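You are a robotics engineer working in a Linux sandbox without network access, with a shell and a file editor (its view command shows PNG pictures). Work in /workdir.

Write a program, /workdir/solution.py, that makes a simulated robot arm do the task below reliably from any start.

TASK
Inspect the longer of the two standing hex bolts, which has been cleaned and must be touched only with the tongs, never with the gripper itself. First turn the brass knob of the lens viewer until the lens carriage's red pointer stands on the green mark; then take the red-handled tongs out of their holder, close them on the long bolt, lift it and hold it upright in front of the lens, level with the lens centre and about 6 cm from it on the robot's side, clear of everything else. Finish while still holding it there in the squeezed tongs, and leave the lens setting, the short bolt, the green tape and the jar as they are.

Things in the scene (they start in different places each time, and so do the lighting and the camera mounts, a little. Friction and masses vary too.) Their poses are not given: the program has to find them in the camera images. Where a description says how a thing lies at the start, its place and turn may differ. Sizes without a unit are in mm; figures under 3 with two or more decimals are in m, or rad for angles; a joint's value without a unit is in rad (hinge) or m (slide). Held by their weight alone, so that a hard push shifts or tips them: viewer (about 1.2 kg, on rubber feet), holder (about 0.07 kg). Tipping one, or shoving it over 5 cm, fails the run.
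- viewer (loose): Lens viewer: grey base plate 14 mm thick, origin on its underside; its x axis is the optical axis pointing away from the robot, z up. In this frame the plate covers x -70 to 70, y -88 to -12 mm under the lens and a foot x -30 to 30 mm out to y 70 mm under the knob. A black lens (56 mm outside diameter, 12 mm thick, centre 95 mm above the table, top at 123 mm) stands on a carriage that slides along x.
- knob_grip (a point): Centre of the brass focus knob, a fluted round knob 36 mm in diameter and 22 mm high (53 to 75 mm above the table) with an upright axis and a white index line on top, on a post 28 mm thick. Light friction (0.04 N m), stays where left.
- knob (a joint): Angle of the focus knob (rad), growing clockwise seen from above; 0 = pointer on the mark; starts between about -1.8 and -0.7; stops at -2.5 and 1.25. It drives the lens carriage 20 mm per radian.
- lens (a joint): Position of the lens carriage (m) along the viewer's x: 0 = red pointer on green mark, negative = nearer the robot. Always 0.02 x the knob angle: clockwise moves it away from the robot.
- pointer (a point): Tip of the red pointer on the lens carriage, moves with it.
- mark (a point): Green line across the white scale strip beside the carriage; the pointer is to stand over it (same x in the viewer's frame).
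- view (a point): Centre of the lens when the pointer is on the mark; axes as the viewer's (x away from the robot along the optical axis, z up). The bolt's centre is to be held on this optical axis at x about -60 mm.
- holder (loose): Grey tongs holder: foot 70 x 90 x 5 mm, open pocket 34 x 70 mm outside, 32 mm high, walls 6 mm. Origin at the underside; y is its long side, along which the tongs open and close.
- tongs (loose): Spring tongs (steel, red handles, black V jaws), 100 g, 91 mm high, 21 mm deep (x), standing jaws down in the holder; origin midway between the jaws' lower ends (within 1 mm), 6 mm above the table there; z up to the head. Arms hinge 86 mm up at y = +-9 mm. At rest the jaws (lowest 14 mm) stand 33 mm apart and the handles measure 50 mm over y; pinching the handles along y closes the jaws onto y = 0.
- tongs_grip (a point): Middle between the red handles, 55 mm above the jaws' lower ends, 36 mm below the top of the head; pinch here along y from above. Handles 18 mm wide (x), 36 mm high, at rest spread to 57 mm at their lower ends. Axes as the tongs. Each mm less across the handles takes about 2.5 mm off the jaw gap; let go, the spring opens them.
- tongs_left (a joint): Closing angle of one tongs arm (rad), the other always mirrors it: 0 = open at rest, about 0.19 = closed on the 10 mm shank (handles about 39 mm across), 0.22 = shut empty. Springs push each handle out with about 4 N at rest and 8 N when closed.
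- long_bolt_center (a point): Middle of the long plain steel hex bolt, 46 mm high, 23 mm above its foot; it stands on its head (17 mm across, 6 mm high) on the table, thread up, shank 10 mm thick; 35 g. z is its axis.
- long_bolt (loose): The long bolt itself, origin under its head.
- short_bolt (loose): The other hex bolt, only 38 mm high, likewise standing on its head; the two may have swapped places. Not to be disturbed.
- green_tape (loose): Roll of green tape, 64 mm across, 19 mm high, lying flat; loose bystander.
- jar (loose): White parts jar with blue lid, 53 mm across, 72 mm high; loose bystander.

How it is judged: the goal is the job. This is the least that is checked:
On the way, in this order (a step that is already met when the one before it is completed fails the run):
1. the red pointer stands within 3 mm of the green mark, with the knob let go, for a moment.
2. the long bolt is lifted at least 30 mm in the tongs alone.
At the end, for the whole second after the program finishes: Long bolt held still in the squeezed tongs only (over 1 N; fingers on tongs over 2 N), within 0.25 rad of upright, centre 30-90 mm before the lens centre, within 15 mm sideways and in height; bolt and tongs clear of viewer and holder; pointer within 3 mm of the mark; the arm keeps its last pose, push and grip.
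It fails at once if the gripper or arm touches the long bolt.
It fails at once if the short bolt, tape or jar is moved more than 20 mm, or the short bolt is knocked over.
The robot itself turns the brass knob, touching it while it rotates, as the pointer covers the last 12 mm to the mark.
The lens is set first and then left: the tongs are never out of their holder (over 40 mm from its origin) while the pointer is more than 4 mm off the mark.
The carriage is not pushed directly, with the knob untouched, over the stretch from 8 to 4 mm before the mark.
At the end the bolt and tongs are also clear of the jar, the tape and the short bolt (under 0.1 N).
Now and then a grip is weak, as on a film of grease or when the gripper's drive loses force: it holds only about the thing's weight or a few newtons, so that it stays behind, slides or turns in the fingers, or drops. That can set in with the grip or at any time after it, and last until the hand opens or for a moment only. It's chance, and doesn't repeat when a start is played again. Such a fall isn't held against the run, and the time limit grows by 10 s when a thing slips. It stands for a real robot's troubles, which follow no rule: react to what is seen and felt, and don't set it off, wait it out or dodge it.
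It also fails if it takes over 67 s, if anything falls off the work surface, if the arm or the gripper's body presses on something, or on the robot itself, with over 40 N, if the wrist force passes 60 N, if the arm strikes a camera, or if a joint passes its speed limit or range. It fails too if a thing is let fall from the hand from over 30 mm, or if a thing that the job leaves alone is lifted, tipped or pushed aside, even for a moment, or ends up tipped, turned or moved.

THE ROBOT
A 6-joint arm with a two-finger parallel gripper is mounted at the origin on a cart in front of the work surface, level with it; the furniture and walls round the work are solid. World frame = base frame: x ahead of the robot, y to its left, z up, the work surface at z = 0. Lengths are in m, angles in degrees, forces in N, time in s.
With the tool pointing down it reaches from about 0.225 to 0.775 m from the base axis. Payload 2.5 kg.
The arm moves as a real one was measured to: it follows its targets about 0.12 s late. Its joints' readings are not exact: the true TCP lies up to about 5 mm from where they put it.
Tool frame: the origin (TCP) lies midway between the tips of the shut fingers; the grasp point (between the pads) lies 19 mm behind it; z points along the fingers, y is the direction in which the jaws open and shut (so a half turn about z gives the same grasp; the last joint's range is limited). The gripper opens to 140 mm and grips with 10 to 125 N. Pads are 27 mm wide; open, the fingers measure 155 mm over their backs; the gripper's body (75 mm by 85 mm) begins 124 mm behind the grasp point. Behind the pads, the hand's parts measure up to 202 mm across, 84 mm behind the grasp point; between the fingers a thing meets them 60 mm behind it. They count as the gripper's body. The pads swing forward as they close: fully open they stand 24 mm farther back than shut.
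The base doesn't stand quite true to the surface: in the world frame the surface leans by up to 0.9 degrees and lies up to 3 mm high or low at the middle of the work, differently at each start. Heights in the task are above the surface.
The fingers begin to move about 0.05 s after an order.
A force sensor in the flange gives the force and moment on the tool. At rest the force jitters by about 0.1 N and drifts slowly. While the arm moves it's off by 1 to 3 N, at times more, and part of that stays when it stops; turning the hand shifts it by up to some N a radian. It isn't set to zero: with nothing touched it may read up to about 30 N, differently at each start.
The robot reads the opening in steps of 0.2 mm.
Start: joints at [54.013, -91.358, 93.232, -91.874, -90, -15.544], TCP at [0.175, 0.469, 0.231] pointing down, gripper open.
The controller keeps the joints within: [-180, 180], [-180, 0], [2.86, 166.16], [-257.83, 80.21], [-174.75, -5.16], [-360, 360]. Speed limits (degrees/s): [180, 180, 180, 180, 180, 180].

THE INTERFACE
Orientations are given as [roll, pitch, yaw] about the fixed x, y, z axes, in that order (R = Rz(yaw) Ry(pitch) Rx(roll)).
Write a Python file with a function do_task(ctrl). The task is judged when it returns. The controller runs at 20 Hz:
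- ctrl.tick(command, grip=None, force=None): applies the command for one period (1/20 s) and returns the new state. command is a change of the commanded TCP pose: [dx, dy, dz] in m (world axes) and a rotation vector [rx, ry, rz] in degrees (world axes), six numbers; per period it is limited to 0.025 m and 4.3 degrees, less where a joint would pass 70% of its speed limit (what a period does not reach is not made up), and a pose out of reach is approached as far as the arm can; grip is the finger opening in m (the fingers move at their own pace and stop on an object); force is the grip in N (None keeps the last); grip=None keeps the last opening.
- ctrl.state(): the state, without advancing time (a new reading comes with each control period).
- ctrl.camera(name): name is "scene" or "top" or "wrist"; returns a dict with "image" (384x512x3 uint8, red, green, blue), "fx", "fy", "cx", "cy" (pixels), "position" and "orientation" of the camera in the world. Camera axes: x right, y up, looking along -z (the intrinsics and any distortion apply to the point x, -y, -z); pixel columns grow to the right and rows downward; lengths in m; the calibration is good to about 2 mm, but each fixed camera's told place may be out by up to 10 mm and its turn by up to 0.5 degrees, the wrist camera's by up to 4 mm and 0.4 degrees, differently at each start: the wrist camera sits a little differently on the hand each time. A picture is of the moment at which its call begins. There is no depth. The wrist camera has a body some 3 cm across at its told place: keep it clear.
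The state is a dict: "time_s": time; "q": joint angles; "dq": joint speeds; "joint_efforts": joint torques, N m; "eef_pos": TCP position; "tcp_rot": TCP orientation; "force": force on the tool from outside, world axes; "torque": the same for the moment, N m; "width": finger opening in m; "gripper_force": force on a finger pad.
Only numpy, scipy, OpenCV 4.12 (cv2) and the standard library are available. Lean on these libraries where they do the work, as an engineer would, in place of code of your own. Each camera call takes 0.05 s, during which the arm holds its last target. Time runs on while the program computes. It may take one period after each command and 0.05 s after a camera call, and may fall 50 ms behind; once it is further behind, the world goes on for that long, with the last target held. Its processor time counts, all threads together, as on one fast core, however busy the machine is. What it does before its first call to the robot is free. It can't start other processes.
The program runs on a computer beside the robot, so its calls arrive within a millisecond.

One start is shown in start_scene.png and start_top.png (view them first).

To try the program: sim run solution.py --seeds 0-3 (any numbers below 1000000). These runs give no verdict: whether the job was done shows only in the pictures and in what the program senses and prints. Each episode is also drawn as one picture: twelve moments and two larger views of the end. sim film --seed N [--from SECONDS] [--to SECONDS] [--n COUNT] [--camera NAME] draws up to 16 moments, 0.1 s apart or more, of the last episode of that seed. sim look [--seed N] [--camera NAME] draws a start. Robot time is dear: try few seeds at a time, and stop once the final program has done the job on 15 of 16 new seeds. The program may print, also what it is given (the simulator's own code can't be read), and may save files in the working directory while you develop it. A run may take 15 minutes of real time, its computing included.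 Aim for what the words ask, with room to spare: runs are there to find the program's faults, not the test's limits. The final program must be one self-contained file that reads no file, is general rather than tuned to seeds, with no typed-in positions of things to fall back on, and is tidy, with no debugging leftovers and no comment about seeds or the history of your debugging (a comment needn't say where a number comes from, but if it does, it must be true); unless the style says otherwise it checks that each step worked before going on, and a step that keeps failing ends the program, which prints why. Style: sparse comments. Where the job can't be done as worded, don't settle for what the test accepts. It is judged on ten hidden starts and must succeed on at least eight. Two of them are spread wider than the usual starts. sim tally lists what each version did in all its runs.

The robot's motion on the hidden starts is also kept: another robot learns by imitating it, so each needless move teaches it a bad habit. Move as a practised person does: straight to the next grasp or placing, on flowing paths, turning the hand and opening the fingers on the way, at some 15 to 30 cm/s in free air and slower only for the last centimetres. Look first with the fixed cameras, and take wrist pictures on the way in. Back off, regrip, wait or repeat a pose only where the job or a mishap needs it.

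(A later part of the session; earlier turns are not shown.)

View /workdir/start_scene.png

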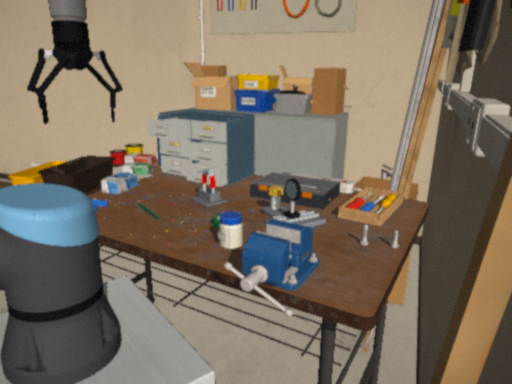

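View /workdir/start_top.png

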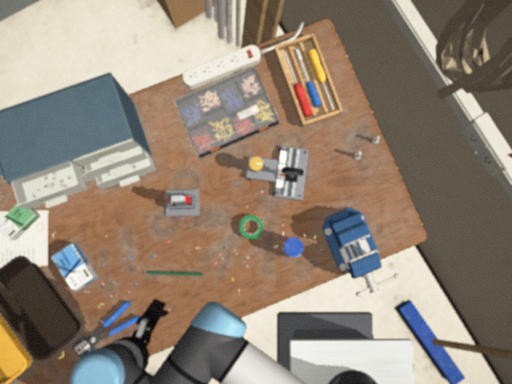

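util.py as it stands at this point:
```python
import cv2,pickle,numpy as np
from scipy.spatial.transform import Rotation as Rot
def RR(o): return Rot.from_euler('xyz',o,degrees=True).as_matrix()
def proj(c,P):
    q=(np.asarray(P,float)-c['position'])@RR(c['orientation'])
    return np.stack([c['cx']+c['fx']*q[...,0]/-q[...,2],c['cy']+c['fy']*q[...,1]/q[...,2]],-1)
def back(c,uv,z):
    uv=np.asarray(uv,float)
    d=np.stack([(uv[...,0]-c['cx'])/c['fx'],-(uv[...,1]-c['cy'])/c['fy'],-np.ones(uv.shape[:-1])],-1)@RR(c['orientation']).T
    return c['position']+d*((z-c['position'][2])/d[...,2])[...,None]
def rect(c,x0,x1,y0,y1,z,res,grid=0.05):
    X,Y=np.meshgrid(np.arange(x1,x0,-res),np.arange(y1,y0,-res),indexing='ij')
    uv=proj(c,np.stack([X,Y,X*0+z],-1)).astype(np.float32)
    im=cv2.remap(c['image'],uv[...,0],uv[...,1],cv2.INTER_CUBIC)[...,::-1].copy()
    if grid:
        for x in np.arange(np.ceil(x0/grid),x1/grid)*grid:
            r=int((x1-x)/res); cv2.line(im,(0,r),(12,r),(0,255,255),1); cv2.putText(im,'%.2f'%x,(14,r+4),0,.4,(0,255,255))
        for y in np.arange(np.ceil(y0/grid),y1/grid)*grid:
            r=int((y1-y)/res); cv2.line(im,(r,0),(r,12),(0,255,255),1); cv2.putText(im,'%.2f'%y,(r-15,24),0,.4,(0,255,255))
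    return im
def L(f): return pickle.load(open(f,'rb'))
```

```bash
cd /workdir; cat > ba.py <<'E'
from util import *
from scipy.optimize import least_squares
import sys
o,l=L(sys.argv[1])[:2]
sift=cv2.SIFT_create(contrastThreshold=0.01)
F=[]
for c in o:
    g=cv2.cvtColor(c['image'],cv2.COLOR_RGB2GRAY); m=cv2.erode((g>35).astype(np.uint8),np.ones((11,11)))
    k,d=sift.detectAndCompute(cv2.resize(g,None,fx=2,fy=2,interpolation=cv2.INTER_CUBIC),cv2.resize(m,None,fx=2,fy=2)); F.append(((np.array([p.pt for p in k])+.5-.25)/2-.5,d))
M=[]
for i in range(len(o)):
  for j in range(i):
    m=[a for a,b in cv2.BFMatcher().knnMatch(F[i][1],F[j][1],2) if a.distance<.7*b.distance]
    if len(m)<8: continue
    a=F[i][0][[x.queryIdx for x in m]];b=F[j][0][[x.trainIdx for x in m]]
    k=np.linalg.norm(back(o[i],a,0)-back(o[j],b,0),axis=1)<.015
    if k.sum()<12: continue
    H,inl=cv2.findHomography(a[k],b[k],cv2.RANSAC,.8); inl=inl[:,0]>0
    M.append((i,j,a[k][inl],b[k][inl]))
def cam(c,x):
    R=RR(c['orientation']); Rt=RR(c['state']['tcp_rot']); c=dict(c)
    c['position']=c['position']+Rt@x[:3]*1e-3; c['orientation']=Rot.from_matrix(Rt@Rot.from_rotvec(x[3:6],degrees=True).as_matrix()@Rt.T@R).as_euler('xyz',degrees=True)
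    c['fx']=c['fx']*(1+x[9]/100);c['fy']=c['fx'];return c
def bp(c,uv,x):
    n=(uv-[c['cx'],c['cy']])/c['fx']; uv=n*(1+x[10]/100*(n**2).sum(1,keepdims=True))*c['fx']+[c['cx'],c['cy']]
    P=back(c,uv,0)
    for _ in range(2): P=back(c,uv,x[6]*1e-3+np.radians(x[7])*(P[:,0]-.55)+np.radians(x[8])*(P[:,1]-.15))
    return P
for free in (0,1):
  def res(x,pr=True):
    C=[cam(c,x) for c in o]
    r=[(bp(C[i],a,x)-bp(C[j],b,x))[:,:2].ravel()*1e3 for i,j,a,b in M]
    return np.concatenate(r+[x/np.array([3,3,3,.3,.3,.3,3,.6,.6,1e-3+free,1e-3+free*3])]) if pr else r
  s=least_squares(res,np.zeros(11),loss='soft_l1',f_scale=.5); print(np.round(s.x,2),np.median(abs(s.fun)),np.median(abs(res(np.zeros(11)))),len(s.fun))
print([(m[0],m[1],np.round(np.median(r.reshape(-1,2),0),1).tolist()) for m,r in zip(M,res(s.x,False))])
E
python3 ba.py data/survey0.pkl; python3 -c "
from util import *
o,l=L('data/survey0.pkl')
for c,s in l[:110:2]: print(round(s['time_s'],2),np.round((s['eef_pos']-c[:3])*1e3,1),np.round(s['tcp_rot'][2]-c[3],2),np.round(s['force'],1),np.round(s['torque'],2),s['width'],s['gripper_force'])
for c in o:
    s=c['state'];R=RR(s['tcp_rot']);print(np.round(R.T@(c['position']-s['eef_pos']),4),s['width'],np.round(s['force'],1))
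ims=[L('data/start_%d.pkl'%k)['wrist']['image'][200:,:,::-1] for k in range(16)]
cv2.imwrite('pics/a.png',np.vstack([np.hstack(ims[i*4:i*4+4]) for i in range(4)]+[cv2.resize(np.mean(ims,0).astype(np.uint8),None,fx=4,fy=4)]))
"
```

View /workdir/pics/a.png

```text
[ 0.86 -3.23  3.26 -0.5   0.13 -0.03  2.38  0.04  0.46 -0.    0.  ] 0.27733332210788664 2.1426585896776595 24075
[ 0.53 -3.23  4.1  -0.5   0.14 -0.02  2.77  0.01  0.45 -0.33  0.01] 0.27974465389085656 2.1426585896776595 24075
[(1, 0, [-0.0, 0.0]), (2, 0, [-0.0, 0.0]), (2, 1, [-0.1, 0.1]), (3, 0, [0.4, -0.2]), (3, 1, [-0.4, -0.0]), (3, 2, [0.6, -0.3]), (4, 0, [0.5, -0.1]), (4, 1, [0.4, -0.1]), (4, 2, [0.1, 0.2]), (4, 3, [-0.0, 0.3]), (5, 0, [0.3, -0.1]), (5, 1, [0.2, -0.1]), (5, 2, [0.2, -0.0]), (5, 3, [-0.1, 0.2]), (5, 4, [-0.2, 0.2]), (6, 0, [0.2, -0.0]), (6, 1, [-0.2, 0.6]), (6, 2, [-0.9, 0.6]), (6, 3, [-1.0, 0.5]), (6, 4, [-0.4, 0.5]), (6, 5, [-0.1, 0.2]), (7, 0, [-0.0, -0.2]), (7, 1, [-0.1, -0.2]), (7, 2, [0.0, -0.3]), (7, 3, [-0.3, 0.1]), (7, 4, [-0.4, -0.1]), (7, 5, [-0.1, -0.2]), (7, 6, [0.1, -0.8]), (8, 0, [0.4, -0.0]), (8, 1, [0.3, -0.1]), (8, 2, [0.4, -0.1]), (8, 3, [0.1, 0.2]), (8, 4, [-0.0, 0.0]), (8, 5, [0.2, 0.0]), (8, 6, [0.4, -0.0]), (8, 7, [0.4, 0.1]), (9, 0, [0.3, -0.1]), (9, 1, [0.4, -0.1]), (9, 2, [0.3, -0.0]), (9, 3, [-0.1, 0.2]), (9, 4, [-0.2, -0.1]), (9, 5, [-0.1, -0.0]), (9, 6, [0.4, -0.5]), (9, 7, [0.4, 0.1]), (9, 8, [-0.1, -0.0]), (10, 0, [0.5, -0.2]), (10, 1, [0.6, -0.3]), (10, 2, [0.5, -0.3]), (10, 3, [0.2, 0.0]), (10, 4, [0.2, -0.1]), (10, 5, [0.2, -0.2]), (10, 6, [1.6, -1.0]), (10, 7, [0.6, 0.0]), (10, 8, [0.2, -0.2]), (10, 9, [0.2, -0.2]), (11, 0, [0.4, -0.2]), (11, 1, [0.1, 0.0]), (11, 2, [0.0, 0.3]), (11, 3, [-0.6, 0.6]), (11, 4, [-0.5, 0.7]), (11, 5, [-0.3, 0.5]), (11, 6, [0.1, 0.1]), (11, 7, [0.0, 0.8]), (11, 8, [-0.5, 0.3]), (11, 9, [-0.0, 0.0]), (12, 0, [0.7, -0.4]), (12, 1, [0.1, 0.0]), (12, 2, [0.1, 0.3]), (12, 3, [-0.2, 0.0]), (12, 4, [-0.1, 0.4]), (12, 5, [0.0, 0.3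]), (12, 6, [0.2, 0.0]), (12, 7, [0.1, 0.6]), (12, 8, [-0.2, -0.1]), (12, 9, [0.3, -0.3]), (12, 11, [0.3, -0.0]), (13, 0, [0.7, -0.9]), (13, 1, [0.2, -0.4]), (13, 4, [-0.2, 0.3]), (13, 5, [0.1, 0.1]), (13, 6, [0.2, -0.2]), (13, 7, [0.2, 0.5]), (13, 9, [0.3, -0.6]), (13, 11, [0.3, -0.4]), (13, 12, [-0.0, -0.2]), (14, 0, [0.8, -0.9]), (14, 4, [-0.1, 0.2]), (14, 5, [0.1, -0.0]), (14, 6, [0.3, -0.3]), (14, 7, [0.3, 0.2]), (14, 8, [-0.0, -0.5]), (14, 11, [0.4, -0.5]), (14, 12, [0.1, -0.4]), (14, 13, [0.1, -0.1])]
0.05 [-0.4  0.2  0. ] -0.0 [ 2.6  4.6 -7.7] [ 0.12 -0.14 -0.06] 0.140068 0.0
0.15 [-3.2  1.5  0.2] 0.0 [ 2.   5.2 -8. ] [ 0.15 -0.08 -0.03] 0.117758 0.0
0.25 [-6.8  3.3  0.5] 0.01 [ 1.8  4.8 -8.3] [ 0.14 -0.07 -0.05] 0.092732 0.0
0.35 [-10.4   5.    0.7] 0.01 [ 1.8  6.1 -7.2] [ 0.15 -0.07 -0.04] 0.070616 0.0
0.45 [-14.    6.8   1. ] 0.0 [ 1.9  4.9 -7.4] [ 0.14 -0.06 -0.05] 0.070034 0.0
0.55 [-17.3   8.4   1.2] 0.0 [ 1.7  5.2 -8.7] [ 0.15 -0.07 -0.06] 0.070034 0.0
0.65 [-20.3   9.9   1.5] -0.0 [ 1.7  6.  -7.3] [ 0.17 -0.07 -0.06] 0.070034 0.0
0.75 [-23.   11.3   1.7] -0.01 [ 1.   4.6 -7.1] [ 0.16 -0.1  -0.05] 0.070034 0.0
0.85 [-25.3  12.4   1.8] -0.01 [ 2.6  4.1 -7.6] [ 0.13 -0.12 -0.05] 0.070034 0.0
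0.95 [-27.3  13.4   2. ] -0.02 [ 1.5  4.1 -8.2] [ 0.14 -0.09 -0.04] 0.070034 0.0
1.05 [-28.8  14.2   2.1] -0.02 [ 2.1  4.9 -8.1] [ 0.12 -0.14 -0.04] 0.070034 0.0
1.15 [-29.9  14.8   2.2] -0.03 [ 2.7  4.8 -8. ] [ 0.12 -0.13 -0.06] 0.070034 0.0
1.25 [-30.5  15.1   2.2] -0.03 [ 1.9  4.6 -7.6] [ 0.11 -0.12 -0.04] 0.070034 0.0
1.4 [-26.1  12.7   1.8] -0.04 [ 0.9  7.  -8.3] [ 0.23  0.07 -0.03] 0.070034 0.0
1.5 [-29.5  14.5   2.3] -0.01 [ 2.   6.3 -8. ] [ 0.17 -0.1  -0.07] 0.070034 0.0
1.6 [-29.3  14.5   2.2] -0.02 [ 2.5  6.1 -8.2] [ 0.14 -0.16 -0.06] 0.070034 0.0
1.7 [-28.1  13.9   2.1] -0.03 [ 2.3  4.6 -8.1] [ 0.11 -0.15 -0.04] 0.070034 0.0
1.8 [-26.3  13.    2. ] -0.03 [ 2.2  4.7 -8.3] [ 0.09 -0.17 -0.05] 0.070034 0.0
1.9 [-24.2  11.9   1.8] -0.03 [ 3.1  4.3 -7.9] [ 0.07 -0.17 -0.04] 0.070034 0.0
2.05 [-18.1   8.8   1.2] -0.04 [ 2.5  5.  -8. ] [ 0.16 -0.04 -0.05] 0.070034 0.0
2.15 [-18.1   8.9   1.4] -0.01 [ 1.8  5.6 -8.4] [ 0.12 -0.16 -0.04] 0.070034 0.0
2.25 [-15.5   7.5   1.1] -0.02 [ 2.6  4.7 -7.4] [ 0.1  -0.19 -0.04] 0.070034 0.0
2.35 [-12.1   5.9   0.8] -0.02 [ 3.   4.2 -8.6] [ 0.08 -0.22 -0.03] 0.070034 0.0
2.45 [-8.5  4.1  0.5] -0.02 [ 2.6  5.3 -8.2] [ 0.11 -0.21 -0.04] 0.070034 0.0
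2.55 [-4.8  2.2  0.3] -0.02 [ 2.8  4.5 -8.1] [ 0.09 -0.21 -0.06] 0.070034 0.0
2.65 [-1.4  0.6 -0. ] -0.02 [ 3.3  4.7 -8.3] [ 0.1  -0.19 -0.05] 0.070034 0.0
2.75 [-0.2  0.1 -0.1] -0.01 [ 2.   4.8 -8.3] [ 0.11 -0.16 -0.04] 0.070034 0.0
2.85 [-0. -0. -0.] -0.0 [ 1.9  4.6 -8.3] [ 0.11 -0.15 -0.05] 0.070034 0.0
2.95 [-0. -0. -0.] -0.0 [ 2.2  4.8 -8.3] [ 0.12 -0.15 -0.04] 0.070034 0.0
3.1 [0.  0.  1.6] -0.0 [ 2.4  5.  -7.9] [ 0.12 -0.13 -0.04] 0.070034 0.0
3.2 [ 0.2  0.  11.1] -0.0 [ 2.   4.4 -6.5] [ 0.1  -0.14 -0.05] 0.059946 0.0
3.3 [ 0.4  0.1 20.6] 0.0 [ 2.3  4.6 -7.3] [ 0.12 -0.15 -0.04] 0.059946 0.0
3.4 [ 0.4  0.1 23.9] 0.0 [ 1.6  4.6 -6.9] [ 0.13 -0.14 -0.04] 0.059946 0.0
3.5 [ 0.2  0.  19.7] 0.0 [ 3.   5.5 -9. ] [ 0.15 -0.16 -0.05] 0.059946 0.0
3.6 [-0.2 -0.   9.2] -0.0 [  1.8   4.4 -10.3] [ 0.1  -0.15 -0.04] 0.059946 0.0
3.7 [-0.3 -0.1  1.6] -0.0 [ 2.3  4.9 -8.7] [ 0.14 -0.14 -0.05] 0.059946 0.0
3.8 [-0.1 -0.   0.2] -0.0 [ 2.4  4.7 -8.1] [ 0.1  -0.14 -0.05] 0.059946 0.0
3.9 [-0. -0.  0.] 0.0 [ 2.4  4.3 -8. ] [ 0.12 -0.14 -0.04] 0.059946 0.0
4.0 [-0.  0.  0.] -0.0 [ 2.   4.9 -8. ] [ 0.12 -0.15 -0.04] 0.059946 0.0
4.15 [-0. -0. -0.] 0.59 [ 2.   5.1 -7.7] [ 0.14 -0.13 -0.06] 0.059946 0.0
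4.25 [-0. -0. -0.] 1.84 [ 3.1  4.6 -7.4] [ 0.11 -0.17 -0.05] 0.059946 0.0
4.35 [-0.  0. -0.] 3.18 [ 2.3  4.  -8.7] [ 0.1  -0.15 -0.05] 0.059946 0.0
4.45 [-0.  0.  0.] 4.43 [ 3.3  4.8 -8.2] [ 0.1  -0.17 -0.04] 0.059946 0.0
4.55 [-0. -0. -0.] 5.53 [ 3.6  5.3 -8. ] [ 0.12 -0.17 -0.04] 0.059946 0.0
4.65 [-0. -0. -0.] 6.41 [ 3.9  4.4 -8.2] [ 0.09 -0.16 -0.04] 0.059946 0.0
4.75 [-0. -0. -0.] 7.04 [ 3.9  3.2 -7.5] [ 0.07 -0.18 -0.06] 0.059946 0.0
4.85 [-0. -0. -0.] 7.41 [ 4.6  3.  -8.2] [ 0.06 -0.18 -0.04] 0.059946 0.0
4.95 [-0. -0. -0.] 7.49 [ 5.2  3.6 -8.1] [ 0.05 -0.19 -0.06] 0.059946 0.0
5.05 [-0.  0. -0.] 7.28 [ 5.2  2.8 -7.9] [ 0.03 -0.19 -0.06] 0.059946 0.0
5.15 [-0.  0.  0.] 6.79 [ 4.   2.3 -8.2] [ 0.01 -0.18 -0.06] 0.059946 0.0
5.25 [-0.  0. -0.] 6.05 [ 5.4  0.7 -7.7] [-0.01 -0.2  -0.07] 0.059946 0.0
5.35 [-0. -0.  0.] 5.06 [ 6.1  2.2 -6.7] [ 0.01 -0.2  -0.06] 0.059946 0.0
5.45 [0. 0. 0.] 3.89 [ 5.8  1.4 -7.3] [-0.01 -0.19 -0.06] 0.059946 0.0
5.55 [-0. -0. -0.] 2.56 [ 6.3  1.6 -7. ] [-0.02 -0.2  -0.06] 0.059946 0.0
5.65 [-0. -0.  0.] 1.14 [ 5.6  1.2 -7.5] [-0.02 -0.19 -0.05] 0.059946 0.0
[ 0.0813 -0.0012 -0.2229] 0.070034 [ 1.9  4.6 -7.6]
[ 0.0813 -0.0012 -0.2229] 0.070034 [ 3.1  4.3 -7.9]
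[ 0.0813 -0.0012 -0.2229] 0.070034 [ 2.3  4.3 -8.2]
[ 0.0813 -0.0012 -0.2229] 0.059946 [ 2.   4.9 -8. ]
[ 0.0812 -0.0012 -0.2229] 0.059946 [ 6.3  0.9 -7.7]
[ 0.0813 -0.0012 -0.2229] 0.036084 [ 6.   1.3 -8. ]
[ 0.0813 -0.0012 -0.2229] 0.036084 [ 2.6 -4.2 -7.5]
[ 0.0813 -0.0013 -0.2229] 0.079928 [ 6.6  0.8 -8.3]
[ 0.0813 -0.0012 -0.2229] 0.079928 [ 6.6  0.9 -7.5]
[ 0.0813 -0.0012 -0.2229] 0.079928 [ 5.8  1.7 -7.7]
[ 0.0812 -0.0012 -0.2229] 0.079928 [ 0.2  5.2 -7.5]
[ 0.0813 -0.0012 -0.2229] 0.050052 [ 6.8  0.8 -8.1]
[ 0.0813 -0.0012 -0.2229] 0.050052 [ 5.9  1.  -7.9]
[ 0.0813 -0.0013 -0.2229] 0.050052 [ 5.8  1.2 -7.7]
[ 0.0813 -0.0012 -0.2229] 0.0 [ 5.3 -2.5 -7.7]
```

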